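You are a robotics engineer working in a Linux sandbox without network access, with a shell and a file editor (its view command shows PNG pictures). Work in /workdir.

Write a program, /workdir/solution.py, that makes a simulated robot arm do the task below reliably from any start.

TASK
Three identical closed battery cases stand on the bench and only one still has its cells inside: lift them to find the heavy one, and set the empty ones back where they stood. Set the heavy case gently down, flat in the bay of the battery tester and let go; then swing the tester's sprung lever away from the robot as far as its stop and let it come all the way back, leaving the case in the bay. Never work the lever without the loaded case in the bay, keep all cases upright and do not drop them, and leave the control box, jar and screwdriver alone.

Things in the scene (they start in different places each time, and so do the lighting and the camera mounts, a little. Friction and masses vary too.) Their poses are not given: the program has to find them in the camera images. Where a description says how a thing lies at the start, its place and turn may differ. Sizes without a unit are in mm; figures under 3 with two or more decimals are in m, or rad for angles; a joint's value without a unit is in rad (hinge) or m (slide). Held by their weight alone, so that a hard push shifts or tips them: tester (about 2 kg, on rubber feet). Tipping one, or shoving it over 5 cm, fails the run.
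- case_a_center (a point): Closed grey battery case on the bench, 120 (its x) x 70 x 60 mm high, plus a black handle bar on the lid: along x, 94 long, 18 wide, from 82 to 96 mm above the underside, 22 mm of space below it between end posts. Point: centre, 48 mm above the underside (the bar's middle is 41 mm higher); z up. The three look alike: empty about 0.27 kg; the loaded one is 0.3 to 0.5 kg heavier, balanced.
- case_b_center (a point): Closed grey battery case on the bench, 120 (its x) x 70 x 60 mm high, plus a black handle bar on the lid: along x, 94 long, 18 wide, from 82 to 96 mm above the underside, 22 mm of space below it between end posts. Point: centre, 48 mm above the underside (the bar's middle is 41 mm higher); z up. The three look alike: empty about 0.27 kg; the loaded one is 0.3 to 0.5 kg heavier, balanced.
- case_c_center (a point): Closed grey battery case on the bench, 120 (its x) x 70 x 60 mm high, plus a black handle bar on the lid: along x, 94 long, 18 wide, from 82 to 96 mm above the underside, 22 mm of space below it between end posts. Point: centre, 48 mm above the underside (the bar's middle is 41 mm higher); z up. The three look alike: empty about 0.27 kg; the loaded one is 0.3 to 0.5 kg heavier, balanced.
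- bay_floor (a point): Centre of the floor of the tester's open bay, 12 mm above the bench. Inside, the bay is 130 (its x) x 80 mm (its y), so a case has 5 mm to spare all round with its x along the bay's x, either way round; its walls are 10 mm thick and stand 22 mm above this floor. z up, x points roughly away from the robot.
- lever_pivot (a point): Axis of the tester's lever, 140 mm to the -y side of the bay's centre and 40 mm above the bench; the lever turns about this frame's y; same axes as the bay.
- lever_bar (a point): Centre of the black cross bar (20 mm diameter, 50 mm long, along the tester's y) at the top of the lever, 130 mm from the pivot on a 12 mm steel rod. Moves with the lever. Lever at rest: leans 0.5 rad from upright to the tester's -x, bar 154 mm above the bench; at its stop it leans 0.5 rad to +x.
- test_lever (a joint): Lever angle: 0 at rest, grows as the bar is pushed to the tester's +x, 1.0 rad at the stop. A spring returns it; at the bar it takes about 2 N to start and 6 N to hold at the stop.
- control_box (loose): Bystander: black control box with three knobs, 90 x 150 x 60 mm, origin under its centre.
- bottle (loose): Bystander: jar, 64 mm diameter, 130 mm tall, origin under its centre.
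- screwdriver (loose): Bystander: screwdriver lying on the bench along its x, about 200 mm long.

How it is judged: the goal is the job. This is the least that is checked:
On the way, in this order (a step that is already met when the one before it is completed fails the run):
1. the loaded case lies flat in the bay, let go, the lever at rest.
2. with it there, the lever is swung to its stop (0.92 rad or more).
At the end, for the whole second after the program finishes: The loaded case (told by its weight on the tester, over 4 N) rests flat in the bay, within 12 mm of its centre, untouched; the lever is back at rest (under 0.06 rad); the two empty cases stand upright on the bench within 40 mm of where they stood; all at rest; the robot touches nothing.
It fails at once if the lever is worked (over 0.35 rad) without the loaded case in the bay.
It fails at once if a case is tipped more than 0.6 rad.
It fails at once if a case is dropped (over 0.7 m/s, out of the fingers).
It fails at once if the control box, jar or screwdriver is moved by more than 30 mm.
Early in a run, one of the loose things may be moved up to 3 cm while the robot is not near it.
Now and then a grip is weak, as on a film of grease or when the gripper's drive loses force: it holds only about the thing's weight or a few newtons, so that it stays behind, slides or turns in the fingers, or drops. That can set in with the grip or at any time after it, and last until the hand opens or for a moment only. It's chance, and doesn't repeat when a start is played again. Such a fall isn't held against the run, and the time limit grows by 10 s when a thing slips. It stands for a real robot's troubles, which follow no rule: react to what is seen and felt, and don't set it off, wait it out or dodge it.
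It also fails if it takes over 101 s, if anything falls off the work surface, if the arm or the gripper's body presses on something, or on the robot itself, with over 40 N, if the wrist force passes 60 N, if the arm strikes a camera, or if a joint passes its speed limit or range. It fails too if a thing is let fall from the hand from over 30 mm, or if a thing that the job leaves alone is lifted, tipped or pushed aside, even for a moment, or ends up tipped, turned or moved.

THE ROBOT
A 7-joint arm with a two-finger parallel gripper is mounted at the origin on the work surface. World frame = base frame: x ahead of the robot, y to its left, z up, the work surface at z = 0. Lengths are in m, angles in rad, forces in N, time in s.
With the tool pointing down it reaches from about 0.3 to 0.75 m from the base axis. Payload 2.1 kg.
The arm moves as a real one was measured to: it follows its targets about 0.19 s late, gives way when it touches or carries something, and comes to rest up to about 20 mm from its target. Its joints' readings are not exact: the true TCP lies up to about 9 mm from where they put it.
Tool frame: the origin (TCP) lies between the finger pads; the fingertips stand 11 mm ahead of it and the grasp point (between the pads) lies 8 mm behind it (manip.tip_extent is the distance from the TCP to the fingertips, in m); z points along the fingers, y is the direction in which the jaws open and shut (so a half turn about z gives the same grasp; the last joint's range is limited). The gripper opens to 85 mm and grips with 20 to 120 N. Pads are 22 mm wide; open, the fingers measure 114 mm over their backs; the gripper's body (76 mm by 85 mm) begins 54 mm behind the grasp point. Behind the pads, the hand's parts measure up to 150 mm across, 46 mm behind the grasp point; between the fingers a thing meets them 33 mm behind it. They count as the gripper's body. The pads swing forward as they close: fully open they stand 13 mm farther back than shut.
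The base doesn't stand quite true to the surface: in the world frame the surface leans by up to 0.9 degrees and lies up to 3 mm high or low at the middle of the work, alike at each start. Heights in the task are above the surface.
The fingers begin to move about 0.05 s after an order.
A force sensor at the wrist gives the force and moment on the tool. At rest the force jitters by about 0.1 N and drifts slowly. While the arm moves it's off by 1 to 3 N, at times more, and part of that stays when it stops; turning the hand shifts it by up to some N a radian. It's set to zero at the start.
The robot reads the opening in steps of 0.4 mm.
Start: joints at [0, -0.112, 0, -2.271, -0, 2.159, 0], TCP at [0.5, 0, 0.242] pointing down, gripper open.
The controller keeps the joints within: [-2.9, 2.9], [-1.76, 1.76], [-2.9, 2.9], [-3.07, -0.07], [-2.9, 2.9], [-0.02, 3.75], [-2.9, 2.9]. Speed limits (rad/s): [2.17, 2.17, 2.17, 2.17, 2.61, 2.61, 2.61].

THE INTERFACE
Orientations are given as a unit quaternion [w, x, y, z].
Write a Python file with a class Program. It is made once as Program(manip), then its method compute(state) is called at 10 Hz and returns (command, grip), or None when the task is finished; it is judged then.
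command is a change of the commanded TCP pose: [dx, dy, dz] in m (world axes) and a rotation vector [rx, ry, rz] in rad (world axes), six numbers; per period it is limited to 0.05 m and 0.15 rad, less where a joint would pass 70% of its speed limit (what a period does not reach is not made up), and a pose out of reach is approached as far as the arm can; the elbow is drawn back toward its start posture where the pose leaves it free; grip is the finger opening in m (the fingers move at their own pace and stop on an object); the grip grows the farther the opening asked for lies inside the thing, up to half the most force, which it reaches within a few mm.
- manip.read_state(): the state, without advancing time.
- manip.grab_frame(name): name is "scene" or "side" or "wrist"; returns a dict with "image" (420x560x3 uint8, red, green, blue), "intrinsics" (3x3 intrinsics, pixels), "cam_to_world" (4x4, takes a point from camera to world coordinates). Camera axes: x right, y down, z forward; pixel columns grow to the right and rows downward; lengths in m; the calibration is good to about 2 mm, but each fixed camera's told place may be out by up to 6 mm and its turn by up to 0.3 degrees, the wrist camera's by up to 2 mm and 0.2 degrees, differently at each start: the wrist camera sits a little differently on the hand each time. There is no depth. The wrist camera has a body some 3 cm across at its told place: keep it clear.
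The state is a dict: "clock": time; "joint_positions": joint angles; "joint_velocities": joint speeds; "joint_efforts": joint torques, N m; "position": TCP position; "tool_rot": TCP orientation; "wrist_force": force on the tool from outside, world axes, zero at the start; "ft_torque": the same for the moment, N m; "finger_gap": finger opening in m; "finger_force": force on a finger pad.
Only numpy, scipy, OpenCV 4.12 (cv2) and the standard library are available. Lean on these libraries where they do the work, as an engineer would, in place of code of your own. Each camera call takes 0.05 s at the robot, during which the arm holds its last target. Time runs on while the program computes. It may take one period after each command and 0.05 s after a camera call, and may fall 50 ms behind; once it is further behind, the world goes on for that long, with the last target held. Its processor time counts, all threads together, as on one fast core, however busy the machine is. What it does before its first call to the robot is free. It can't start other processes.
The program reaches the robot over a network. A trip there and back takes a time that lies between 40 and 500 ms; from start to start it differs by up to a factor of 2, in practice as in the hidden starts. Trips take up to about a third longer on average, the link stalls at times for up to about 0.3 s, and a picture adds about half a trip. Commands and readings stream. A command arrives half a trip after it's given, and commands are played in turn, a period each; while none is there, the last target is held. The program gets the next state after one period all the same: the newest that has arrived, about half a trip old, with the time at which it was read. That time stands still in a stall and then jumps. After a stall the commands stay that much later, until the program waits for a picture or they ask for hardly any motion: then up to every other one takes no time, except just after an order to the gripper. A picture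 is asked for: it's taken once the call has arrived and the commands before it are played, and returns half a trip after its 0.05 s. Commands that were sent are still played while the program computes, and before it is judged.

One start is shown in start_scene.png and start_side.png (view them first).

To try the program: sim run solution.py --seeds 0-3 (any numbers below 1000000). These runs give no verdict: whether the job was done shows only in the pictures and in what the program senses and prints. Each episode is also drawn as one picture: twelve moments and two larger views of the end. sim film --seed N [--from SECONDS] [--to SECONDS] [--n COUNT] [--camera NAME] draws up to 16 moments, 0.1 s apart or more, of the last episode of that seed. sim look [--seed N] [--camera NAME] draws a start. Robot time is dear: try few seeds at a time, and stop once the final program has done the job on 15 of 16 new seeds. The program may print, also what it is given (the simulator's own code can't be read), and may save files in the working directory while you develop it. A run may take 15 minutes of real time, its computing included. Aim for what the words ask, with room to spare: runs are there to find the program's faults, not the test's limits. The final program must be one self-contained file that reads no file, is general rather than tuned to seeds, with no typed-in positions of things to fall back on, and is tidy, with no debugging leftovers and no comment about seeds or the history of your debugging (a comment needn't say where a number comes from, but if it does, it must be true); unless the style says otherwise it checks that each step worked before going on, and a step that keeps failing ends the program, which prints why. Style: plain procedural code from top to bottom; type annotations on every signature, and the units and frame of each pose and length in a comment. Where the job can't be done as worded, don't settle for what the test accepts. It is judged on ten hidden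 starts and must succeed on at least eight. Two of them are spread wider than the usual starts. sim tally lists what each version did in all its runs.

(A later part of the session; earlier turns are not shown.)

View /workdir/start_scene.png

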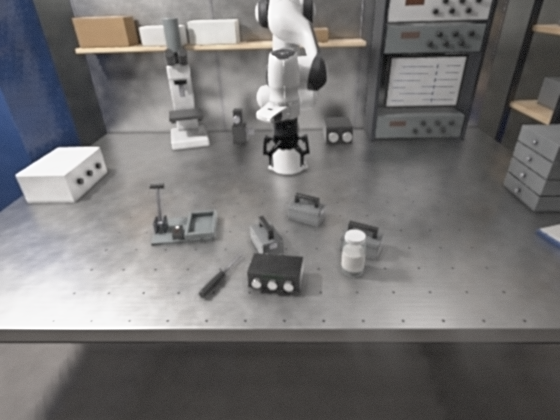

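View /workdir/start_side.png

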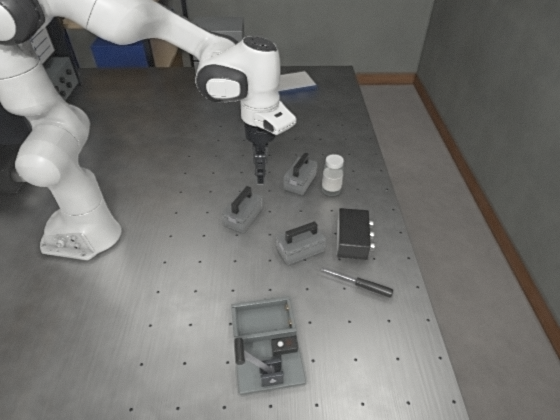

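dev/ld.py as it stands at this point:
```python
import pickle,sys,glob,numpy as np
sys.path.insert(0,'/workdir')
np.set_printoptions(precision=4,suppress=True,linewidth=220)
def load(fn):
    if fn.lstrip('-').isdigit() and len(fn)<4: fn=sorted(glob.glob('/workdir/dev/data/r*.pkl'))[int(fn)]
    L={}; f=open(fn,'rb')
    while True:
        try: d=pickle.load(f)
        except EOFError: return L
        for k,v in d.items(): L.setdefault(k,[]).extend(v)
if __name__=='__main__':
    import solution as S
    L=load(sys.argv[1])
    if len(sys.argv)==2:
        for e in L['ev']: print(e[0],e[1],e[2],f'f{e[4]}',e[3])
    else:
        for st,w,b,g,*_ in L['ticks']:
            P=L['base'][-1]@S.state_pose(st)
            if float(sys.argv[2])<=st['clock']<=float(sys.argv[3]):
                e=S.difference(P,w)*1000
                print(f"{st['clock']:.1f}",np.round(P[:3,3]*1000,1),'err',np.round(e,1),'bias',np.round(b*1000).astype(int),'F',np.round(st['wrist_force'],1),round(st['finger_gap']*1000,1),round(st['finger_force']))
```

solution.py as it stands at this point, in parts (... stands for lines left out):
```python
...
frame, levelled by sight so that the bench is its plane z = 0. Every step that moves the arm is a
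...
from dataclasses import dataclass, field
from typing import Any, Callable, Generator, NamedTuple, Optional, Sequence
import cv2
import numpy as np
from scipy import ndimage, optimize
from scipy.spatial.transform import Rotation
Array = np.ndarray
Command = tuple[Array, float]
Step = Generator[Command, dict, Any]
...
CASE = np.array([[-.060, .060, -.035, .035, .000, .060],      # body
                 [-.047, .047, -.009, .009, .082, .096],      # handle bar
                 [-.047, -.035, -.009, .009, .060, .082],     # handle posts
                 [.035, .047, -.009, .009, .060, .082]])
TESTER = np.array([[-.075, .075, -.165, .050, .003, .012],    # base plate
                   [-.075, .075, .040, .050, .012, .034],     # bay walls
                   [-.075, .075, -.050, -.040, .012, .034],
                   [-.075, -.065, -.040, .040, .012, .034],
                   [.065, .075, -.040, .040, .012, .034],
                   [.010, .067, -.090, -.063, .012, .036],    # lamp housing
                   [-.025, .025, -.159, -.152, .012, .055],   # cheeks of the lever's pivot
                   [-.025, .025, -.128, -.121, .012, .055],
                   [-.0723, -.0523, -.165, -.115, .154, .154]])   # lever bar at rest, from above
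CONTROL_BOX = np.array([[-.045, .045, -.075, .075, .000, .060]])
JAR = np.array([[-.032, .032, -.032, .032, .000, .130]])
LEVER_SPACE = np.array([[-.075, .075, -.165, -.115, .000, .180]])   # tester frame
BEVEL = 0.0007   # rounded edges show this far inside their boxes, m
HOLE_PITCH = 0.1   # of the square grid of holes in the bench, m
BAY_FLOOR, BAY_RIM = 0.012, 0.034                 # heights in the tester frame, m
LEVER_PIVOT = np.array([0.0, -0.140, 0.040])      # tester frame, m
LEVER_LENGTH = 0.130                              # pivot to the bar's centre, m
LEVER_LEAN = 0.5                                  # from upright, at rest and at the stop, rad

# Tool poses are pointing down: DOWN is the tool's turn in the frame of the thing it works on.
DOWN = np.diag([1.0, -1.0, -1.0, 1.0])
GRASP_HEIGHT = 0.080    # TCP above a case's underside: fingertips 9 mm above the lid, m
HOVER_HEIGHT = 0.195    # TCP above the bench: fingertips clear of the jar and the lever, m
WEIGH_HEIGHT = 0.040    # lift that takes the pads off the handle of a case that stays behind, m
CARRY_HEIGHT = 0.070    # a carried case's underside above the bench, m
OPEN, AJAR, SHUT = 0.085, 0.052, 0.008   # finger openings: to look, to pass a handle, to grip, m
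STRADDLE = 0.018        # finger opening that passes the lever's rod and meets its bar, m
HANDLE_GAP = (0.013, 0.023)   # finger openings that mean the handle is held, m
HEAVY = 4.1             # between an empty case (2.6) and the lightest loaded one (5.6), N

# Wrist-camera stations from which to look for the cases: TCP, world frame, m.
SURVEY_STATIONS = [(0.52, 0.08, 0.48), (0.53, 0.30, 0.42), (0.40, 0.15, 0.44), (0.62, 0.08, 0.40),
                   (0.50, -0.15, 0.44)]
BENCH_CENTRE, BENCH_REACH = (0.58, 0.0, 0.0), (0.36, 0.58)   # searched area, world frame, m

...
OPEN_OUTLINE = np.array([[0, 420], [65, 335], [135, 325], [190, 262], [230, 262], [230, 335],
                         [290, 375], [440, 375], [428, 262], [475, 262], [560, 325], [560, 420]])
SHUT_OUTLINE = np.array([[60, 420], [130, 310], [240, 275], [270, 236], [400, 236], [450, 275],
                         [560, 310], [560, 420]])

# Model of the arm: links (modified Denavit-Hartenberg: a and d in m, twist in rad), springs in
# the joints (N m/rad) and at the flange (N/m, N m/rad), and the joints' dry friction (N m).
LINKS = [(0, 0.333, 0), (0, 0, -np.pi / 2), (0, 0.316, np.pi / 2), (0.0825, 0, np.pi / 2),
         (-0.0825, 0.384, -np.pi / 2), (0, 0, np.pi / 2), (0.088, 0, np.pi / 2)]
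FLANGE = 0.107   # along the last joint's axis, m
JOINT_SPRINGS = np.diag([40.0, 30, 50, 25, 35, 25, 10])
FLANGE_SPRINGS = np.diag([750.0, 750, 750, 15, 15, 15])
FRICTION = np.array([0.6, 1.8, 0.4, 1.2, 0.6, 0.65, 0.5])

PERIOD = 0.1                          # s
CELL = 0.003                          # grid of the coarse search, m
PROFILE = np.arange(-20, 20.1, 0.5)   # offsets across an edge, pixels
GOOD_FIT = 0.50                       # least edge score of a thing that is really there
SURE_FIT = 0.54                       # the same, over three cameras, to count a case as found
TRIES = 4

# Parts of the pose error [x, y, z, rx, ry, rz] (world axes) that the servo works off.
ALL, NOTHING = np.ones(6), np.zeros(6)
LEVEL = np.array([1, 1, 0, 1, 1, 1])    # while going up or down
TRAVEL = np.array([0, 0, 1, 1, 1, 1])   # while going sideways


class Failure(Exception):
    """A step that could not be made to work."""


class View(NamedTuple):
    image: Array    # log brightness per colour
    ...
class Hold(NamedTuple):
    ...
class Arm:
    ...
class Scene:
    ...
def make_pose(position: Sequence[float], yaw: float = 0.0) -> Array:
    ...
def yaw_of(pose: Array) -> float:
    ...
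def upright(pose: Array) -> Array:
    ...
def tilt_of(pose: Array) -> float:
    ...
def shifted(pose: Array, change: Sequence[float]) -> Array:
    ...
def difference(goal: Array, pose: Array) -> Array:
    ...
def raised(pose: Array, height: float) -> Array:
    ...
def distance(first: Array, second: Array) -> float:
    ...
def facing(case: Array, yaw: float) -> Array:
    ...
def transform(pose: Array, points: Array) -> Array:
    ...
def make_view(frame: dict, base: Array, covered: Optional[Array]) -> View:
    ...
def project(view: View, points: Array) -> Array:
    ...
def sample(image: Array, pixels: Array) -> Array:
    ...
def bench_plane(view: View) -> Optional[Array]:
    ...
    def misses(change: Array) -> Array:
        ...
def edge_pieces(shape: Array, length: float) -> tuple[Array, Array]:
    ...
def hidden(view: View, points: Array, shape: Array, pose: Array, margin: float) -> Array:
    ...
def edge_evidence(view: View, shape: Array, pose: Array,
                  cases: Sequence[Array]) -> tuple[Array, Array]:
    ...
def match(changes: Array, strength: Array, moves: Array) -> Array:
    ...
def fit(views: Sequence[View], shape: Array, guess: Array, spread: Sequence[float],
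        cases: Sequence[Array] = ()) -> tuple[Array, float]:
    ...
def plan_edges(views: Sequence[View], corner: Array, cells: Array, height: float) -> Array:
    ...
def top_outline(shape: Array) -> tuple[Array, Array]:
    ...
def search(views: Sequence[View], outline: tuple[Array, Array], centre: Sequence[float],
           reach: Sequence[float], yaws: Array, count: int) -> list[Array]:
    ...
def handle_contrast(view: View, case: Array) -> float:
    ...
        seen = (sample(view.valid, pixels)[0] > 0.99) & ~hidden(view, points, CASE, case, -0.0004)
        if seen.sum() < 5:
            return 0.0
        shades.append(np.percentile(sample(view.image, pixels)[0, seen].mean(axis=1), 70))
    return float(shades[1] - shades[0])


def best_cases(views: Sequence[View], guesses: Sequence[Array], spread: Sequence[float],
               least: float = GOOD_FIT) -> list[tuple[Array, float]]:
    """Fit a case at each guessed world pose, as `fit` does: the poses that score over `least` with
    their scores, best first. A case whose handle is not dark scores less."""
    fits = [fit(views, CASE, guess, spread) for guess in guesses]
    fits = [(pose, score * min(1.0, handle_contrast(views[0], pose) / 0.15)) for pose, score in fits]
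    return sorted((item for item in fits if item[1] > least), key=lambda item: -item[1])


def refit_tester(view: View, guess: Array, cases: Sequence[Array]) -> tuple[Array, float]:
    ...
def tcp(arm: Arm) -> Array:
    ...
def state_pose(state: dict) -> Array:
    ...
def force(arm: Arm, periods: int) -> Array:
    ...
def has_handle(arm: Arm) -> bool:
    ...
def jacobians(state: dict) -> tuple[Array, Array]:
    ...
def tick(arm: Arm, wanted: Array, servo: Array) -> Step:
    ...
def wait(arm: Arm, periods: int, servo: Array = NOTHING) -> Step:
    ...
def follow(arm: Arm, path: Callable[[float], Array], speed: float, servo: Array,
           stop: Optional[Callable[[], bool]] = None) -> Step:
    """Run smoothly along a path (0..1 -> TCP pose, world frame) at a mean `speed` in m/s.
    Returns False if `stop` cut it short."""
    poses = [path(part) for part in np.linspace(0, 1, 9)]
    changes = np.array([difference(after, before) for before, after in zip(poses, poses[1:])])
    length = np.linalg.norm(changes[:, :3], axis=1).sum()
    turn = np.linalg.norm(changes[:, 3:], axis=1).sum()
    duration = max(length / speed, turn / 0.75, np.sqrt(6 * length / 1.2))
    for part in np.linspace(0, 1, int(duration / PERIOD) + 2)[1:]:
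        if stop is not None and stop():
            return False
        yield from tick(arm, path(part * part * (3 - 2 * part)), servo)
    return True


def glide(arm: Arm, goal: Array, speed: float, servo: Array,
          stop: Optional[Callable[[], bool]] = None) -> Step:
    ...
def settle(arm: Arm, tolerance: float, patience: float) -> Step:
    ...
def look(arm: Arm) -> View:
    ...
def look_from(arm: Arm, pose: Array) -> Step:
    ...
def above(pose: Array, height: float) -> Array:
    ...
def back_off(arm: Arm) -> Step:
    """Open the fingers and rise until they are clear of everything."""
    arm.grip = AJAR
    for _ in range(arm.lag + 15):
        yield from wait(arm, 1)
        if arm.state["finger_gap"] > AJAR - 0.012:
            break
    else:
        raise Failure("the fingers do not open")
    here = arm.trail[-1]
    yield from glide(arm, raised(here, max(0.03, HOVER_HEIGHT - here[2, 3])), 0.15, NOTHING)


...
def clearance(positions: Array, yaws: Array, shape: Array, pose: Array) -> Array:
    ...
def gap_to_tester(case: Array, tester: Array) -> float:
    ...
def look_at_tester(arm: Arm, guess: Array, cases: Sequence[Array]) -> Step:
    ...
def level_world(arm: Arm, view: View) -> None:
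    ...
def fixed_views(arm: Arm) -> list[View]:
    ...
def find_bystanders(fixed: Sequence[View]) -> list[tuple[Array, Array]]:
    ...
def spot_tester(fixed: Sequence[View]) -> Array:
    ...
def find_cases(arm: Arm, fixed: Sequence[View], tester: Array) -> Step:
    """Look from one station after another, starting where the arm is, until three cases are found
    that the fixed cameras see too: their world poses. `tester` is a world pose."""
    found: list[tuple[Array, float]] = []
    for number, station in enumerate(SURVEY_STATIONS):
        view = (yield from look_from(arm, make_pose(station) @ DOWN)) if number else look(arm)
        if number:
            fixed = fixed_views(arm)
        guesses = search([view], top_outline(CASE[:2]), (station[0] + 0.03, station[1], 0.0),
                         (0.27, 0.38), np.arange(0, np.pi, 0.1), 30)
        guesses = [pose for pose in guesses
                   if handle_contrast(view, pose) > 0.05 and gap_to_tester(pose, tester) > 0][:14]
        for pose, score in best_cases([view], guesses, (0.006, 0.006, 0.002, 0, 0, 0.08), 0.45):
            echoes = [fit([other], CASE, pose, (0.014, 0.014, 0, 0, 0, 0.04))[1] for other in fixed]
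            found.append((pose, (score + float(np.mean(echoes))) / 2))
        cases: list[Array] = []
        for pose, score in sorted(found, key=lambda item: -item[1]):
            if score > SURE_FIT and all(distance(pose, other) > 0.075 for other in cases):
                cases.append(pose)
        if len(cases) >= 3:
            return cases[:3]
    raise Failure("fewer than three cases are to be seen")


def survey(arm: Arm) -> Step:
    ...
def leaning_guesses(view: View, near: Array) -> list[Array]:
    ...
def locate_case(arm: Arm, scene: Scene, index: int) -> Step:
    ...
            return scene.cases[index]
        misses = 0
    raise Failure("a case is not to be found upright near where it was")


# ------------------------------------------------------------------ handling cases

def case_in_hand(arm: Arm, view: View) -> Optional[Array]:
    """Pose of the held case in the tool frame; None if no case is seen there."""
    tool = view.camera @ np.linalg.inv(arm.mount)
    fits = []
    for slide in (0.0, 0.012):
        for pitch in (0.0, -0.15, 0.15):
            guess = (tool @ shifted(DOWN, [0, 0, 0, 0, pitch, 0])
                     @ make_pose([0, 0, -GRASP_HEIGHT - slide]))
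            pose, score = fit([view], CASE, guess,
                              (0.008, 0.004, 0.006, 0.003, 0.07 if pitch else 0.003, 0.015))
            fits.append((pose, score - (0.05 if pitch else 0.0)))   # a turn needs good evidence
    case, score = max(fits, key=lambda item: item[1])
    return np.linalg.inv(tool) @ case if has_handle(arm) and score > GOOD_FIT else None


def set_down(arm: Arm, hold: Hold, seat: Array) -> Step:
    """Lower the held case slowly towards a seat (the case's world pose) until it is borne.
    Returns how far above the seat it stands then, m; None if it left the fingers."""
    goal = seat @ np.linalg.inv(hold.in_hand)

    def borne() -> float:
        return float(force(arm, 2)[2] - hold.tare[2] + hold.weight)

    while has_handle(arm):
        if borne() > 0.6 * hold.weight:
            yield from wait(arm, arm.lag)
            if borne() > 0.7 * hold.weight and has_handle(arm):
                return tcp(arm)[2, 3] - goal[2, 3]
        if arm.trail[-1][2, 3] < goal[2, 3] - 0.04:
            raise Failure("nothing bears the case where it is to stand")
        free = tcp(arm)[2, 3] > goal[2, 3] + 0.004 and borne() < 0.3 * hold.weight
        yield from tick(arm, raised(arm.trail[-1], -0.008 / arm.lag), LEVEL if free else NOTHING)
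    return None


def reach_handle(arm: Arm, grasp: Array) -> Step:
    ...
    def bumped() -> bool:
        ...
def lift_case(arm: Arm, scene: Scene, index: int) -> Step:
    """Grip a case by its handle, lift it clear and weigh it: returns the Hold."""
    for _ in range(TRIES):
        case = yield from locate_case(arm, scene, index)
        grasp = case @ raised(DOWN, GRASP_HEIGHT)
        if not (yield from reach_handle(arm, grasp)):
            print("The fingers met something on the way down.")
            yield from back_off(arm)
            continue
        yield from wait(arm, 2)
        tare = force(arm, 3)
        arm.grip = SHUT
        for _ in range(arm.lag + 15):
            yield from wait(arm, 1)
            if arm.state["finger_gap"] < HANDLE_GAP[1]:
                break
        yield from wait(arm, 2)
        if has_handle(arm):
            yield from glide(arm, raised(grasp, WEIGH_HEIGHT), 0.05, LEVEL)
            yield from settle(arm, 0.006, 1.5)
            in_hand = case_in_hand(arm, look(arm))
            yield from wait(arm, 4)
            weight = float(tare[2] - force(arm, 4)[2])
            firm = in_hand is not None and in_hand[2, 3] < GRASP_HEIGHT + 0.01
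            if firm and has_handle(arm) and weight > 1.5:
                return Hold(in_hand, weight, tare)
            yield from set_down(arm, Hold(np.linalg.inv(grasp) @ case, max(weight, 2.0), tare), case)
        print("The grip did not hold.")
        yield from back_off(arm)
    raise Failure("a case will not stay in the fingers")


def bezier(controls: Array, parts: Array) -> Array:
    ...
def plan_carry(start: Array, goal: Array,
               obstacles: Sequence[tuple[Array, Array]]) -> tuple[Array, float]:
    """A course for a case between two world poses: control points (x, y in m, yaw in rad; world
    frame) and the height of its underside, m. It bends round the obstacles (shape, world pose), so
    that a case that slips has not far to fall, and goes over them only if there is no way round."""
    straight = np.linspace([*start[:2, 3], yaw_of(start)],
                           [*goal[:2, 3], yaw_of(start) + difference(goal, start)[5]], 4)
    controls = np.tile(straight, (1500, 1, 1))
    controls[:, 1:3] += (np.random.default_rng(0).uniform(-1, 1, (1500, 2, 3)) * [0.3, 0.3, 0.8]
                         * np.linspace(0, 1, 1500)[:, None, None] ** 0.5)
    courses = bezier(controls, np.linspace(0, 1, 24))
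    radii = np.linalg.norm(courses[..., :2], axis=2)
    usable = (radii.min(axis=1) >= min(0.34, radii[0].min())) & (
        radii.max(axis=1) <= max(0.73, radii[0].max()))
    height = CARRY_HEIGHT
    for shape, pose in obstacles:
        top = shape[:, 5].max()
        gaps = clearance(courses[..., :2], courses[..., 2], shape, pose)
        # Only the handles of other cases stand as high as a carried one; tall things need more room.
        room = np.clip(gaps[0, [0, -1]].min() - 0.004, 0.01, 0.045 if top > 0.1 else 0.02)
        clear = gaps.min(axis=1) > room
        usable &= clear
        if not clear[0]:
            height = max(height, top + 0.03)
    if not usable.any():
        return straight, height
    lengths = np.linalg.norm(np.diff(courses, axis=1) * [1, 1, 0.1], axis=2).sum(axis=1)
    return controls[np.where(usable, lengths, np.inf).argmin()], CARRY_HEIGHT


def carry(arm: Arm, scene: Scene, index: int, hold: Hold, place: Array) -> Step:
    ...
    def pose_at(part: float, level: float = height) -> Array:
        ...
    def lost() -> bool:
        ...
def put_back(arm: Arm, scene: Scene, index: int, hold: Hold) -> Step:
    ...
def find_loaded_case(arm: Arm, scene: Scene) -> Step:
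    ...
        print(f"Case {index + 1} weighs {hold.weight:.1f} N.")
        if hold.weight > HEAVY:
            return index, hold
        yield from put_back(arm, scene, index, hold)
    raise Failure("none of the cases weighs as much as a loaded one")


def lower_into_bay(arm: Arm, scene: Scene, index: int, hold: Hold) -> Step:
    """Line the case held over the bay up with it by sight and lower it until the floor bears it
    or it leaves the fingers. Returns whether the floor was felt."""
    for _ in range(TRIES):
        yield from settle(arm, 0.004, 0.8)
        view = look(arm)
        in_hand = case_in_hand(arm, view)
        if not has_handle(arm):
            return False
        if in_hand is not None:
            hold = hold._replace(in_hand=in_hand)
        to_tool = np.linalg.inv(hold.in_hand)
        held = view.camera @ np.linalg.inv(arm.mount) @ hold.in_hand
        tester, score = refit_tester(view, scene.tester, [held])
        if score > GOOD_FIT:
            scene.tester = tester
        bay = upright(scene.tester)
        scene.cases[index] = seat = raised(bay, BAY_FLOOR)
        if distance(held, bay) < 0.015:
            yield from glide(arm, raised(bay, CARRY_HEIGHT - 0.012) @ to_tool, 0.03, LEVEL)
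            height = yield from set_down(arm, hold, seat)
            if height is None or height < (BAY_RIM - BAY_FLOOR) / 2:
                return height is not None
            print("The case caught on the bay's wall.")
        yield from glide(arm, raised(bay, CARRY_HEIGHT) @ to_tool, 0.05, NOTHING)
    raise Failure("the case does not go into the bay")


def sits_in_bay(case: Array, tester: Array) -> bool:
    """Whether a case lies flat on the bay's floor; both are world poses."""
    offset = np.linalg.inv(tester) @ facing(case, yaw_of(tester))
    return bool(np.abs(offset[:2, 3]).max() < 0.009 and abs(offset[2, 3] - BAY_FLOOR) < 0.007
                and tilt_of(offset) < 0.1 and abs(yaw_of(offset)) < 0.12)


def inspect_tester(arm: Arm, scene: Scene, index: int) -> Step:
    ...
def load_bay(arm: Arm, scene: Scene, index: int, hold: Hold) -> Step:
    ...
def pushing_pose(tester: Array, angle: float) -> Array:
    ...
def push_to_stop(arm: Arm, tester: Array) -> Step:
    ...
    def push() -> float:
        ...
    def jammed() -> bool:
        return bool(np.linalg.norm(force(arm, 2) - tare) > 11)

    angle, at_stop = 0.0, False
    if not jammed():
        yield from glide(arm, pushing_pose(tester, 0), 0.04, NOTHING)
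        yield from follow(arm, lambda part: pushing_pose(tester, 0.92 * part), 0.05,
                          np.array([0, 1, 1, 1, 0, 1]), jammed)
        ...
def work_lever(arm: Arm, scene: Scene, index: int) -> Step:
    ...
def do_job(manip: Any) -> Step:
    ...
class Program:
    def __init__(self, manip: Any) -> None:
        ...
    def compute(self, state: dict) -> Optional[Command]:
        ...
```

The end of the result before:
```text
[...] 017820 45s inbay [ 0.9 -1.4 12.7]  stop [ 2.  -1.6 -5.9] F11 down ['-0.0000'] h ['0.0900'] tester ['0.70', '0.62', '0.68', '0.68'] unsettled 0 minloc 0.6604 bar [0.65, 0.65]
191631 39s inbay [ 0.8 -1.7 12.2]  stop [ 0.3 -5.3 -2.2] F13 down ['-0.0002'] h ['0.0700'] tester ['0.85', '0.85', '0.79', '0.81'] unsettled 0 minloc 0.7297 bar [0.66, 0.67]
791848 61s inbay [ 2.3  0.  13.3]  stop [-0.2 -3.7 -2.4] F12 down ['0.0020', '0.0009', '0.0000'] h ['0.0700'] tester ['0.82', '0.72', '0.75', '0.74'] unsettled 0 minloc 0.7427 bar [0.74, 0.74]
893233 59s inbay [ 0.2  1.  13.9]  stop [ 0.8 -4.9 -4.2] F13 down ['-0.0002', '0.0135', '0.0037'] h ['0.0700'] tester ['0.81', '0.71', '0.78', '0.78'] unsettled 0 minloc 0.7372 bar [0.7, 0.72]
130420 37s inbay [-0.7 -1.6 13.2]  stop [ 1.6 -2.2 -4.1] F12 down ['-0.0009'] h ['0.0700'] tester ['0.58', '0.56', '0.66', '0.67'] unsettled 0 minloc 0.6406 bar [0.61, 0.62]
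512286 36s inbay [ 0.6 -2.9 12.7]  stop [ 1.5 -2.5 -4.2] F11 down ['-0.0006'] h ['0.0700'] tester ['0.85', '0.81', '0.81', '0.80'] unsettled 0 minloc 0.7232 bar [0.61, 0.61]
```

```bash
cd /workdir; python3 dev/ld.py -3 | sed -n 6,32p | cut -c1-170;  python3 dev/ld.py -3 22 28; echo; python3 dev/ld.py -8 26 34 | awk 'NR%3==0'
```

```text
7.9 7.9 best_cases f6 [586.4093 113.1228   1.0416] rp 0.001 -0.002 yaw 0.338 | 0.8937 | [586.3388 113.2197   0.6071] rp 0.001 -0.001 yaw 0.338 | 0.8928
6.2 7.9 locate_case f6 [586.4093 113.1228   1.0416] rp 0.001 -0.002 yaw 0.338
9.7 10.0 settle f6 True
11.6 12.0 settle f6 True
12.2 12.3 case_in_hand f7 [-0.112  -0.721  80.1148] rp -0.001 0.000 yaw -0.001
6.2 12.7 lift_case f7 [-0.112  -0.721  80.1148] rp -0.001 0.000 yaw -0.001 | 2.7735 | [-0.142, 0.096, -0.001]
13.5 14.9 set_down f7 -0.0002
16.9 16.9 best_cases f8 [589.4334 112.2229   1.4594] rp 0.001 -0.002 yaw 0.332 | 0.9161 | [589.6247 112.3727   0.6796] rp 0.002 -0.001 yaw 0.334 | 0.9137
16.2 16.9 locate_case f8 [589.4334 112.2229   1.4594] rp 0.001 -0.002 yaw 0.332
12.7 16.9 put_back f8 None
18.4 18.4 best_cases f9 [488.2637 234.0392   2.66  ] rp 0.001 -0.001 yaw 0.320 | 0.8529 | [488.2954 234.1705   2.4575] rp 0.002 0.001 yaw 0.320 | 0.8506
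16.9 18.4 locate_case f9 [488.2637 234.0392   2.66  ] rp 0.001 -0.001 yaw 0.320
20.0 20.4 settle f9 True
22.1 22.5 settle f9 True
22.7 22.7 case_in_hand f10 [ 7.823  -0.5345 72.9606] rp -0.001 0.156 yaw 0.004
16.9 23.1 lift_case f10 [ 7.823  -0.5345 72.9606] rp -0.001 0.156 yaw 0.004 | 2.7751 | [-0.143, -0.022, 0.032]
24.1 24.6 set_down f10 0.0135
26.7 26.8 best_cases f11 [488.0905 234.9374   4.3209] rp 0.002 -0.002 yaw 0.321 | 0.8626 | [488.3773 235.0685   2.8104] rp 0.002 -0.001 yaw 0.326 | 0.8480
25.8 26.8 locate_case f11 [488.0905 234.9374   4.3209] rp 0.002 -0.002 yaw 0.321
23.1 26.8 put_back f11 None
28.3 28.3 best_cases f12 [474.0312 381.8242   3.263 ] rp 0.002 -0.001 yaw 0.454 | 0.8245 | [473.9477 381.8723   3.0078] rp 0.002 0.000 yaw 0.451 | 0.8185
26.8 28.3 locate_case f12 [474.0312 381.8242   3.263 ] rp 0.002 -0.001 yaw 0.454
29.9 30.3 settle f12 True
32.0 32.8 settle f12 True
33.0 33.1 case_in_hand f13 [-1.9017 -0.6907 76.6396] rp -0.000 0.000 yaw 0.001
26.8 33.5 lift_case f13 [-1.9017 -0.6907 76.6396] rp -0.000 0.000 yaw 0.001 | 6.6889 | [-0.341, -0.204, -0.066]
33.5 33.6 plan_carry f13 [[0.472, 0.382, 0.453], [0.29, 0.304, 0.011], [0.267, 0.253, 0.344], [0.475, -0.062, 0.003]] | 0.0700
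22.0 [487.2 232.   98.3] err [ -1.   -1.9 -23.   -7.1   0.6   1.2] bias [ 2  0  4 -2 -3 -4] F [-0.2 -0.  -2.9] 16.8 58
22.1 [487.7 232.  105.5] err [ -0.6  -1.9 -17.1  -6.6  -0.1  -0.7] bias [ 2  1  4 -1 -3 -4] F [-0.2 -0.5 -2.2] 16.8 58
22.2 [488.2 232.3 112.1] err [ -0.   -1.6 -10.5  -5.8  -1.1  -2.3] bias [ 2  1  5  0 -3 -4] F [ 0.1 -0.3 -2.1] 16.8 58
22.3 [488.4 232.7 116.1] err [ 0.2 -1.2 -6.6 -4.7 -1.9 -3.4] bias [ 2  1  5  1 -3 -4] F [-0.4 -0.1 -2.2] 16.8 58
22.4 [488.4 233.  117.8] err [ 0.2 -0.9 -4.8 -3.9 -1.8 -4.2] bias [ 2  1  6  2 -2 -3] F [-0.3  0.  -2.4] 16.8 58
22.5 [488.3 233.3 118.2] err [ 0.1 -0.6 -4.4 -3.4 -1.2 -4.9] bias [ 2  1  7  2 -2 -3] F [-0.2  0.1 -2.7] 16.8 58
22.8 [488.2 234.  118.9] err [ 0.   0.1 -3.8 -2.6  0.7 -5.8] bias [ 2  1  7  2 -2 -3] F [-0.3  0.3 -2.8] 16.8 58
22.9 [488.3 234.1 119. ] err [ 0.1  0.2 -3.6 -2.5  0.7 -5.8] bias [ 2  1  7  2 -2 -3] F [-0.6  0.2 -2.6] 16.8 58
23.0 [488.4 234.1 119. ] err [ 0.1  0.2 -3.6 -2.4  0.7 -5.8] bias [ 2  1  7  2 -2 -3] F [-0.3  0.  -2.8] 16.8 58
23.1 [488.3 234.2 119. ] err [ 0.1  0.2 -3.6 -2.3  0.8 -5.8] bias [ 2  1  7  2 -2 -3] F [-0.3  0.2 -2.7] 16.8 58
23.2 [488.3 234.2 119. ] err [-0.1  0.3 -2.6 -0.7 -3.3 -5.8] bias [ 2  1  7  3 -2 -2] F [-0.2  0.2 -2.7] 16.8 58
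23.3 [488.2 234.4 119. ] err [ -0.4   0.4   0.2   3.2 -14.5  -6. ] bias [ 2  1  7  3 -2 -1] F [-0.3  0.  -2.7] 16.8 58
23.4 [487.9 234.3 119. ] err [ -1.2   0.2   4.3   8.6 -29.7  -6.1] bias [ 2  1  7  3 -3  0] F [-0.2 -0.  -2.7] 16.8 58
23.5 [487.  233.8 118.9] err [ -2.5  -0.4   9.2  13.7 -43.5  -5.9] bias [ 2  1  7  3 -3  0] F [-0.3 -0.3 -2.4] 16.8 59
23.6 [486.5 233.3 117.4] err [ -3.6  -1.   13.1  17.6 -54.4  -5.5] bias [ 2  1  7  4 -4  1] F [-0.5  0.1 -2. ] 16.8 59
23.7 [486.3 233.  114.5] err [ -4.3  -1.4  15.6  20.4 -62.1  -5.1] bias [ 2  1  7  4 -4  2] F [-0.4  0.  -2.1] 16.8 59
23.8 [486.4 232.8 109.4] err [ -4.7  -1.7  15.5  20.2 -61.8  -4.3] bias [ 3  1  7  4 -5  2] F [-0.3 -0.2 -2.1] 16.8 59
23.9 [487.  232.9 103.8] err [ -4.5  -1.7  14.   18.8 -58.   -3.4] bias [ 3  2  7  5 -5  2] F [-0.1  0.1 -2.6] 16.8 58
24.0 [487.9 233.3  98. ] err [ -3.9  -1.4  11.   15.6 -49.   -2.4] bias [ 4  2  7  5 -5  3] F [-0.2  0.1 -2.7] 16.8 58
24.1 [489.1 233.9  92.7] err [ -2.8  -0.9   6.7  10.8 -34.9  -1.4] bias [ 4  2  7  5 -5  3] F [-0.3 -0.1 -2.7] 16.8 58
24.2 [490.3 234.5  88.7] err [ -1.6  -0.2   4.8   6.1 -20.9  -0.5] bias [ 4  2  7  5 -5  3] F [-2.7 -1.   7.7] 16.8 60
24.3 [493.4 235.7  89.9] err [  1.5   1.    6.    4.7 -15.3  -0.4] bias [ 4  2  7  5 -5  3] F [ 0.4 -0.3 -1.8] 16.8 59
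24.4 [495.  236.6  89.4] err [  3.    1.9   5.5   5.3 -14.3  -0.2] bias [ 4  2  7  5 -5  3] F [-1.1 -0.7  2.1] 16.8 59
24.5 [495.9 237.1  89.4] err [  4.    2.4   5.5   6.1 -14.9  -0.2] bias [ 4  2  7  5 -5  3] F [-0.8 -0.6  2.5] 16.8 59
24.6 [496.1 237.2  89.5] err [  4.2   2.5   5.5   6.4 -15.1  -0.3] bias [ 4  2  7  5 -5  3] F [-0.9 -0.7  1.8] 16.8 59
24.7 [496.1 237.2  89.5] err [  4.2   2.5   5.5   6.4 -15.   -0.3] bias [ 4  2  7  5 -5  3] F [-1.  -0.5  2.1] 16.8 59
24.8 [496.  237.2  89.2] err [  4.1   2.5   5.3   6.6 -14.5  -0.2] bias [ 4  2  7  5 -5  3] F [-0.5 -0.3  0.1] 23.1 0
24.9 [495.7 237.2  88.1] err [  3.8   2.5   4.1   6.6 -12.4   0.2] bias [ 4  2  7  5 -5  3] F [-0.  -0.1 -0.1] 37.9 0
25.0 [495.5 237.2  87. ] err [  3.6   2.5   3.1   6.1 -10.8   0.4] bias [ 4  2  7  5 -5  3] F [-0.2 -0.1 -0.1] 51.6 0
25.1 [495.6 237.3  86.6] err [  3.6   2.5  -2.1   6.  -10.3   0.5] bias [ 4  2  7  5 -5  3] F [-0.1  0.1 -0.2] 52.0 0
25.2 [495.7 237.3  86.6] err [  3.8   2.6 -14.7   6.2 -10.4   0.5] bias [ 4  2  7  5 -5  3] F [-0.5 -0.   0.1] 52.0 0
25.3 [495.8 237.4  87.3] err [  3.9   2.6 -31.8   5.5  -9.    0.5] bias [ 4  2  7  5 -5  3] F [-0.4 -0.5 -0.7] 52.0 0
25.4 [496.  237.3  91.3] err [  4.1   2.6 -48.2   3.5  -5.4   0.6] bias [ 4  2  7  5 -5  3] F [-0.6  0.3 -1.5] 52.0 0
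25.5 [496.8 237.3 102. ] err [  4.9   2.6 -57.9   1.7  -2.8   0.6] bias [ 4  2  7  5 -5  3] F [-0.3  0.2 -1.6] 52.0 0
25.6 [498.  237.4 117.9] err [  6.1   2.6 -59.8   0.9  -2.3   0.4] bias [ 4  2  7  5 -5  3] F [-0.2  0.8 -1.2] 52.0 0
25.7 [499.3 237.3 141.4] err [  7.4   2.6 -48.9   1.1  -3.8  -0.2] bias [ 4  2  7  5 -5  3] F [ 0.6 -0.6  0.9] 52.0 0
25.8 [499.8 237.1 162. ] err [  7.9   2.4 -33.    2.1  -6.2  -1. ] bias [ 4  2  7  5 -5  3] F [ 0.1 -0.7  0.3] 52.0 0
25.9 [499.6 236.7 183. ] err [  8.7   2.2 -12.7  -9.2  29.1  -0.5] bias [ 4  2  7  5 -5  3] F [0.5 0.4 0.5] 52.0 0
26.0 [499.4 236.6 195.8] err [ 10.2   2.4  -1.2 -30.8  95.9   1.4] bias [ 4  2  7  5 -5  3] F [-0.7 -0.1  1. ] 59.0 0
26.1 [500.9 237.8 201.6] err [ 12.7   3.8   3.9 -35.9 117.5   3.3] bias [ 4  2  7  5 -5  3] F [0.3 0.6 0.5] 73.1 0
26.2 [503.7 240.2 201.5] err [ 15.4   6.1   3.8 -17.1  74.9   4.7] bias [3 2 6 3 0 3] F [0.1 0.  0.4] 84.8 0
26.3 [502.8 240.4 199.7] err [14.6  6.4  2.1 -4.6 35.5  5.2] bias [1 1 5 0 4 3] F [ 0.2  0.1 -0.1] 84.8 0
26.4 [497.  239.  198.6] err [ 8.8  4.9  1.   0.3 17.9  6. ] bias [-1  0  5 -1  5  2] F [-0.7 -0.1 -0.6] 84.8 0
26.5 [490.8 236.9 199. ] err [ 2.6  2.8  1.3 -0.4 18.   6.5] bias [-2 -1  5 -1  2  1] F [-0.4 -0.5  0.1] 84.8 0
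26.9 [486.5 234.4 199.1] err [-1.3 -4.3  1.6  2.7 10.6 -0. ] bias [-2 -1  5 -1  2  1] F [-0.   0.2 -0.1] 84.8 0
27.0 [486.3 234.4 198.8] err [ -0.4 -17.1   1.5   2.8  10.2 -12. ] bias [-2 -1  5 -1  2  1] F [-0.2 -0.2 -0.2] 84.8 0
27.1 [485.8 235.2 198.8] err [  0.9 -34.6   1.9   2.7  10.2 -27.8] bias [-2 -1  5 -1  2  1] F [ 0.3 -0.5 -0.3] 84.8 0
27.2 [484.3 239.6 199. ] err [  1.3 -52.1   2.5   3.1   9.8 -42.8] bias [-2 -1  5 -1  2  1] F [-0.3 -1.4 -0.2] 84.8 0
27.3 [482.7 252.  199.5] err [  1.8 -62.6   3.3   5.    7.4 -52. ] bias [-2 -1  5 -1  2  1] F [-0.1 -1.5 -0.5] 84.8 0
27.4 [480.8 268.8 199.7] err [  2.  -67.6   3.9   7.3   4.8 -56.7] bias [-2 -1  5 -1  2  1] F [-0.2 -1.2 -0.2] 84.8 0
27.5 [477.8 291.2 199.4] err [  0.6 -63.6   4.    8.3   3.8 -53.2] bias [-2 -1  5 -1  2  1] F [-0.6 -0.9 -0.7] 84.8 0
27.6 [474.3 316.6 198.8] err [ -1.7 -50.9   3.6   8.5   3.8 -41.5] bias [-2 -1  5 -1  2  1] F [-1.1  0.6 -0.3] 84.8 0
27.7 [471.8 336.6 198.1] err [ -3.7 -35.6   3.    8.4   4.3 -27.4] bias [-2 -1  5 -1  2  1] F [-0.6  1.   0.2] 84.8 0
27.8 [470.  355.9 197. ] err [ -5.6 -16.3   1.9   8.    5.   -9.9] bias [-1 -1  4 -2  2  1] F [-0.9  0.7 -0.3] 84.8 0
27.9 [469.7 367.3 195.8] err [-5.9 -4.9  0.7  7.5  5.7  0.1] bias [ 0 -1  4 -3  1  0] F [-0.7  0.9 -0.2] 84.8 0
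28.0 [470.8 372.3 194.7] err [-4.8  0.  -0.4  6.5  6.1  4.1] bias [ 1 -1  4 -4  0 -1] F [-0.1  0.8  0. ] 84.8 0

26.3 [ 333.3 -255.1  184.5] err [-0.2  1.2 28.  -0.4 -8.9  0.3] bias [ -2  -1  10 -11   2   8] F [-0.3 -0.1  0.3] 18.0 0
26.6 [ 332.2 -255.7  165.2] err [-1.3  0.6 13.4 -4.8  0.8  3.6] bias [ -2  -2   9 -10   4   7] F [-0.2  0.1 -0.1] 18.0 0
26.9 [ 331.9 -257.   157.8] err [-1.5 -0.6  6.  -7.1  7.2  5.4] bias [-1 -2  5 -8  3  6] F [0.1 0.2 0.4] 18.0 0
27.2 [ 332.4 -257.6  155.5] err [-1.1 -1.2  3.7 -7.5  6.7  5.4] bias [-1 -1  3 -4 -1  3] F [-0.2  0.1  0.1] 18.0 0
27.5 [ 333.8 -256.2  153.2] err [-11.1   2.4   1.3   0.4   1.6   1. ] bias [-1 -1  3 -4 -1  3] F [-0.2 -0.1  0.3] 18.0 0
27.8 [ 341.8 -255.7  153. ] err [-9.8  4.2  0.9  0.7 -0.   4.7] bias [-1 -2  3 -5 -1  3] F [-0.4  0.2  0.3] 18.0 0
28.1 [ 350.5 -258.4  152.1] err [-8.4  2.9 -3.7 -0.3  1.1  8.1] bias [-1 -3  3 -5 -1  0] F [-4.3  2.4  4.1] 18.0 2
28.4 [ 351.4 -258.6  152.9] err [-21.9   5.5  -8.7   4.2   8.4   7. ] bias [-1 -4  3 -5 -1 -3] F [-3.5  1.6  0.8] 18.0 2
28.7 [ 363.6 -261.1  159.6] err [-29.1   6.8  -6.6   5.   11.    5. ] bias [-1 -5  4 -7 -1 -6] F [-3.7  2.   1.2] 18.0 2
29.0 [ 381.9 -264.7  166.9] err [-32.7   7.4  -0.8   3.2  11.7   3.1] bias [-1 -6  5 -9 -1 -7] F [-3.9  3.1  2.6] 18.0 2
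29.3 [ 403.1 -269.2  171.5] err [-32.2   7.    5.9   1.3  10.8   1.9] bias [ -1  -7   4 -10  -1  -8] F [-3.7  3.7  2.9] 18.0 2
29.6 [ 423.9 -276.3  169.9] err [-28.2   3.1   8.7  -2.8   8.7   0. ] bias [ -1  -8   2 -10  -1  -9] F [-4.3  3.1  3.3] 18.0 2
29.9 [ 440.7 -282.4  164.5] err [-21.6  -1.    7.1  -3.4   9.6  -1.5] bias [-1 -8  1 -8 -1 -9] F [-4.2  2.5  3.7] 18.0 2
30.2 [ 451.1 -285.8  159. ] err [-13.3  -4.    2.5  -1.9  12.2  -2. ] bias [-1 -7  0 -8 -1 -8] F [-3.9  2.5  3.8] 18.0 2
30.5 [ 454.3 -286.7  156.6] err [-10.   -5.    0.2  -0.9  13.8  -1.9] bias [-1 -7  0 -8 -1 -8] F [-3.7  2.   3.7] 18.0 2
30.8 [ 454.4 -286.8  156.6] err [-11.1  -4.8   0.7  -0.9  13.8  -1.9] bias [-1 -7  0 -8 -1 -8] F [-3.8  2.   3.7] 18.0 2
31.1 [ 454.9 -286.8  156.5] err [-14.1  -4.2   2.2  -0.9  13.7  -2.1] bias [-1 -7  0 -8 -1 -8] F [-3.9  2.   3.6] 18.0 2
31.4 [ 458.  -287.5  155.3] err [-14.4  -4.1   2.9  -0.8  13.6  -2.2] bias [-1 -7  0 -8 -1 -8] F [-3.8  1.5  4.3] 18.0 2
31.7 [ 461.3 -288.1  153.8] err [-14.5  -4.2   3.2  -0.4  13.9  -2.3] bias [-1 -7  0 -8 -1 -8] F [-4.4  1.6  4.6] 18.0 3
32.0 [ 464.5 -288.8  152.4] err [-14.5  -4.2   3.8  -0.3  13.9  -2.5] bias [-1 -7  0 -8 -1 -8] F [-4.1  1.7  4.4] 18.0 3
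32.3 [ 467.9 -289.4  150.9] err [-14.4  -4.1   4.4  -0.1  14.   -2.6] bias [-1 -7  0 -8 -1 -8] F [-4.5  2.   4.6] 18.0 3
32.6 [ 471.  -290.   149.4] err [-14.5  -4.1   5.    0.1  14.3  -2.5] bias [-1 -7  0 -8 -1 -8] F [-6.6  2.7  7.4] 18.0 5
32.9 [ 471.2 -290.   149.3] err [-15.3  -4.    5.7   0.1  14.3  -2.4] bias [-1 -7  0 -8 -1 -8] F [-7.8  3.2  8. ] 18.0 5
33.2 [ 471.2 -290.   149.3] err [-14.7  -4.1   5.3   0.1  14.3  -2.4] bias [-1 -7  0 -8 -1 -8] F [-8.2  3.5  8.6] 18.0 6
33.5 [ 471.2 -290.   149.3] err [-7.1 -5.6  0.2  0.1 14.3 -2.4] bias [-1 -7  0 -8 -1 -8] F [-8.3  3.4  8.5] 18.0 6
33.8 [ 470.1 -289.4  150. ] err [ 7.4 -8.  -7.2 -0.  14.1 -2.5] bias [-1 -7  0 -8 -1 -8] F [-4.1 -0.   4.1] 18.0 3
```

```bash
cd /workdir/dev; cat > tq.py <<'E'
from ld import *
import solution as S
for k in range(-8,0,2):
    L=load(str(k)); e=[e for e in L['ev'] if e[2]=='push_to_stop'][0]
    seg=[t[0] for t in L['ticks'] if e[0]+2.5<t[0]['clock']<e[1]]
    F=np.array([s['wrist_force'] for s in seg]);T=np.array([s['ft_torque'] for s in seg]); F-=F[0];T-=T[0]
    A=np.vstack([-np.array([[0,-f[2],f[1]],[f[2],0,-f[0]],[-f[1],f[0],0]]) for f in F]); print(np.linalg.lstsq(A,T.ravel(),rcond=None)[0])
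    e=[e for e in L['ev'] if e[2]=='set_down'][-1]
    for t in L['ticks'][e[5]-12:e[5]:3]: print('   ',t[0]['wrist_force'],t[0]['ft_torque'])
d=[]
for fn in sorted(glob.glob('data/r*.pkl'))[1:]:
    ev=load(fn)['ev']; P=lambda t:[np.array(x[x.index('[')+1:x.index(']')].split(),float)[:2] for x in t.split('|')]
    c=P([e for e in ev if e[2]=='find_cases'][0][3]); j=P([e for e in ev if e[2]=='survey'][0][3])[0]; d.append((min(np.linalg.norm(x-j) for x in c),max(np.linalg.norm(x) for x in c),min(np.linalg.norm(x) for x in c)))
print(np.sort(np.round(d),0).T)
E
python3 tq.py
```

```text
[ 0.0009  0.0217 -0.2576]
    [-0.0529  0.0412 -6.3372] [0.0284 0.0622 0.0057]
    [-0.3152  0.4155 -6.7703] [ 0.0287  0.0615 -0.0051]
    [-1.2285  0.2476  0.3852] [-0.0226  0.5532 -0.0437]
    [-1.3212  0.6477 -0.0762] [ 0.0355  0.6529 -0.0346]
[ 0.0041  0.003  -0.2389]
    [-0.3371  0.2242 -6.3127] [ 0.002   0.0864 -0.0092]
    [ 0.1115  0.1557 -6.4195] [-0.0084  0.0771 -0.003 ]
    [-0.45    0.6807 -2.0996] [ 0.0924  0.3993 -0.0424]
    [-0.9061  1.3667  1.8425] [ 0.1324  0.7102 -0.0526]
[-0.0066  0.0199 -0.2408]
    [ 0.0068 -0.1683 -7.1785] [0.0061 0.0628 0.0029]
    [-0.0863  0.6479 -7.0136] [-0.001   0.0609 -0.0066]
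    [-0.885   0.4438 -2.3484] [ 0.0252  0.3817 -0.0245]
    [-2.1867  1.1764  1.6574] [ 0.0642  0.7234 -0.0639]
[-0.0048  0.0185 -0.2455]
    [ 0.2092 -0.1985 -6.5165] [ 0.0118  0.0725 -0.0015]
    [ 0.1347  0.14   -5.9229] [0.0233 0.0646 0.0012]
    [-1.2969  0.3241 -1.8113] [0.079  0.4904 0.003 ]
    [-1.5561  0.6174 -0.1021] [ 0.1222  0.6079 -0.0067]
[[ 90.  93. 106. 115. 117. 120. 121. 121. 122. 124. 130. 132. 140. 142. 147. 148. 148. 159. 162. 164. 166. 166. 167. 174. 175. 178. 182. 185. 188. 199. 207. 218. 223. 272. 289.]
 [492. 520. 563. 578. 579. 604. 622. 624. 628. 636. 639. 646. 647. 650. 653. 658. 664. 666. 671. 677. 681. 684. 688. 689. 691. 693. 694. 710. 710. 712. 718. 719. 720. 727. 732.]
 [430. 432. 433. 435. 444. 444. 452. 456. 459. 459. 460. 464. 467. 467. 473. 486. 487. 494. 497. 499. 500. 505. 508. 509. 521. 526. 535. 538. 540. 541. 575. 586. 608. 614. 619.]]
```

```bash
cd /workdir; cat > dev/p5.py <<'E'
s=open('/workdir/solution.py').read()
def rep(a,b):
    global s
    assert s.count(a)==1,(s.count(a),a)
    s=s.replace(a,b)
def between(a,b,new):
    global s
    i=s.index(a); j=s.index(b,i); s=s[:i]+new+s[j:]
between("def case_in_hand(","def set_down(",'''def case_in_hand(arm: Arm, view: View) -> Optional[Array]:
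    """Pose of the held case in the tool frame; None if no case is seen there. It may have slid
    down the pads, but it hangs balanced below them and so stays square to the hand."""
    tool = view.camera @ np.linalg.inv(arm.mount)
    fits = [fit([view], CASE, tool @ DOWN @ make_pose([0, 0, -GRASP_HEIGHT - slide]),
                (0.008, 0.004, 0.005, 0.003, 0.003, 0.015)) for slide in (0.0, 0.01, 0.02)]
    case, score = max(fits, key=lambda item: item[1])
    return np.linalg.inv(tool) @ case if has_handle(arm) and score > GOOD_FIT else None


''')
rep("0.085, 0.052, 0.008","0.085, 0.040, 0.008")
rep('''> AJAR - 0.012:''','''> AJAR - 0.006:''')
rep("turn / 0.75","turn / 0.65")
rep("GOOD_FIT = 0.50 ","GOOD_FIT = 0.43 ")
rep(''',
               least: float = GOOD_FIT) -> list[tuple[Array, float]]:
    """Fit a case at each guessed world pose, as `fit` does: the poses that score over `least` with
    their scores, best first. A case whose handle is not dark scores less."""''',''') -> list[tuple[Array, float]]:
    """Fit a case at each guessed world pose, as `fit` does: the convincing poses with their
    scores, best first. A case whose handle is not dark scores less."""''')
rep("guesses: Sequence[Array], spread: Sequence[float]) -> list","guesses: Sequence[Array],\n               spread: Sequence[float]) -> list")
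rep("item[1] > least","item[1] > GOOD_FIT")
rep("0, 0, 0.08), 0.45):","0, 0, 0.08)):")
rep("np.array([0, 1, 1, 1, 0, 1]), jammed)","HEIGHT, jammed)")
rep("TRAVEL = np.array([0, 0, 1, 1, 1, 1])   # while going sideways\n","TRAVEL = np.array([0, 0, 1, 1, 1, 1])   # while going sideways\nHEIGHT = np.array([0, 0, 1, 0, 0, 0])   # while pushing the lever\n")
rep("room = np.clip(gaps[0, [0, -1]].min() - 0.004, 0.01, 0.045 if top > 0.1 else 0.02)","room = np.clip(gaps[0, [0, -1]].min() - 0.004, *((0.025, 0.045) if top > 0.1 else (0.01, 0.02)))")
rep('''            firm = in_hand is not None and in_hand[2, 3] < GRASP_HEIGHT + 0.01
            if firm and has_handle(arm) and weight > 1.5:''','''            firm = has_handle(arm) and arm.state["finger_force"] > FIRM and weight > 1.5
            if firm and in_hand is not None and in_hand[2, 3] < GRASP_HEIGHT + 0.008:''')
rep("HEAVY = 4.1 ","FIRM = 20.0             # least pad force of a sound grip, N\nHEAVY = 4.1 ")
rep("JOINT_SPRINGS = np","SENSOR = 0.245   # from the TCP back to the point the wrist moment is taken about, m\nJOINT_SPRINGS = np")
between("def lower_into_bay(","def sits_in_bay(",'''def bearing_point(arm: Arm, hold: Hold, before: dict) -> Array:
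    """Where the held case's underside is borne (x, y in m, the case's frame), from the change of
    the wrist force and moment since a state in which it hung free."""
    push = force(arm, 3) - before["wrist_force"]
    moment = np.subtract(arm.state["ft_torque"], before["ft_torque"])
    depth = SENSOR + hold.in_hand[2, 3]
    point = np.array([-moment[1] - depth * push[0], moment[0] - depth * push[1], 0]) / max(push[2], 1)
    return (point @ (tcp(arm) @ hold.in_hand)[:3, :3])[:2]


def lower_into_bay(arm: Arm, scene: Scene, index: int, hold: Hold) -> Step:
    """Line the case held over the bay up with it by sight and lower it until the floor bears it
    or it leaves the fingers. Returns whether the floor was felt."""
    dodge = np.zeros(2)   # away from a wall that was met; tester frame, m
    for _ in range(TRIES):
        yield from settle(arm, 0.004, 0.8)
        view = look(arm)
        hanging = arm.state
        in_hand = case_in_hand(arm, view)
        if not has_handle(arm):
            return False
        if in_hand is not None:
            hold = hold._replace(in_hand=in_hand)
        to_tool = np.linalg.inv(hold.in_hand)
        held = view.camera @ np.linalg.inv(arm.mount) @ hold.in_hand
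        tester, score = refit_tester(view, scene.tester, [held])
        if score > GOOD_FIT:
            scene.tester = tester
        bay = upright(scene.tester) @ make_pose([*dodge, 0])
        scene.cases[index] = seat = raised(bay, BAY_FLOOR)
        if distance(held, bay) < 0.015:
            yield from glide(arm, raised(bay, CARRY_HEIGHT - 0.012) @ to_tool, 0.03, LEVEL)
            height = yield from set_down(arm, hold, seat)
            if height is None or height < (BAY_RIM - BAY_FLOOR) / 2:
                return height is not None
            print("The case caught on the bay's wall.")
            side = bearing_point(arm, hold, hanging) / CASE[0, [1, 3]]
            dodge -= 0.005 * side / np.abs(side).max()
        yield from glide(arm, raised(bay, CARRY_HEIGHT) @ to_tool, 0.05, NOTHING)
    raise Failure("the case does not go into the bay")


''')
s=s.replace("dodge","aside")
open('/workdir/solution.py','w').write(s)
E
python3 dev/p5.py
cat > dev/inj.py <<'E'
# fault injection for development
_N={'drop':0,'n':0}
_t0=tick
def tick(arm,w,s):
    p=tcp(arm)
    if _N['n']<len(_PLAN) and arm.grip==SHUT and has_handle(arm) and not _N['drop'] and '_T' in _N and _PLAN[_N['n']](p,np.linalg.inv(_N['_T'])@p):
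        _N['drop']=4; _N['n']+=1; print('inject drop at',round(arm.state['clock'],1),np.round((np.linalg.inv(_N['_T'])@p)[:3,3],3))
    g=_t0(arm,w,s); c,grip=next(g)
    if _N['drop']: _N['drop']-=1; grip=0.021
    st=yield c,grip
    try: g.send(st)
    except StopIteration: pass
_s0=survey
def survey(arm):
    sc=yield from _s0(arm); _N['_T']=sc.tester; return sc
_c0=case_in_hand
def case_in_hand(arm,view):
    r=_c0(arm,view)
    if r is not None and '_T' in _N and distance(tcp(arm),_N['_T'])<.03: r=r@make_pose(_OFF)
    return r
E
inj(){ (cat solution.py; echo "_PLAN=$2; _OFF=$3"; cat dev/inj.py dev/tail.py) > dev/inj_$1.py; sim run dev/inj_$1.py --seeds $1 | grep -v "printed"; }
inj 106 "[]" "[.008,0,0]"; inj 107 "[]" "[0,-.008,0]";  inj 102 "[lambda p,r: r[1,3]<.17 and p[2,3]>.14, lambda p,r: r[1,3]<.055 and p[2,3]>.14]" "[0,0,0]"
```

```text
seed 106: ran (42.64 s, 1.7 s of it while the program computed)
  peaks (forces smoothed over 0.04 s; joint_speed as a share of its limit): {'wrist_N': 10.71, 'joint_speed': 0.34}
    /workdir/dev/data/r1799219754006010098.pkl
    Case 3 weighs 6.4 N.
    The case caught on the bay's wall.
    Done: the loaded case is in the bay and has been tested.
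seed 106 drawn, picture: /workdir/pics/film_39_106.png
1 run
seed 107: ran (41.27 s, 2.0 s of it while the program computed)
  peaks (forces smoothed over 0.04 s; joint_speed as a share of its limit): {'wrist_N': 11.3, 'joint_speed': 0.52}
    /workdir/dev/data/r1799219852667878807.pkl
    Case 2 weighs 6.1 N.
    The case caught on the bay's wall.
    Done: the loaded case is in the bay and has been tested.
seed 107 drawn, picture: /workdir/pics/film_40_107.png
1 run
seed 102: ran (57.32 s, 3.36 s of it while the program computed)
  peaks (forces smoothed over 0.04 s; joint_speed as a share of its limit): {'wrist_N': 12.98, 'joint_speed': 0.38}
    /workdir/dev/data/r1799219941371556850.pkl
    Case 1 weighs 7.5 N.
    inject drop at 16.1 [0.088 0.156 0.149]
    The loaded case slipped from the fingers.
    The loaded case is not in the bay; fetching it again.
    inject drop at 34.6 [0.031 0.049 0.148]
    The loaded case slipped from the fingers.
    Done: the loaded case is in the bay and has been tested.
seed 102 drawn, picture: /workdir/pics/film_41_102.png
1 run
```

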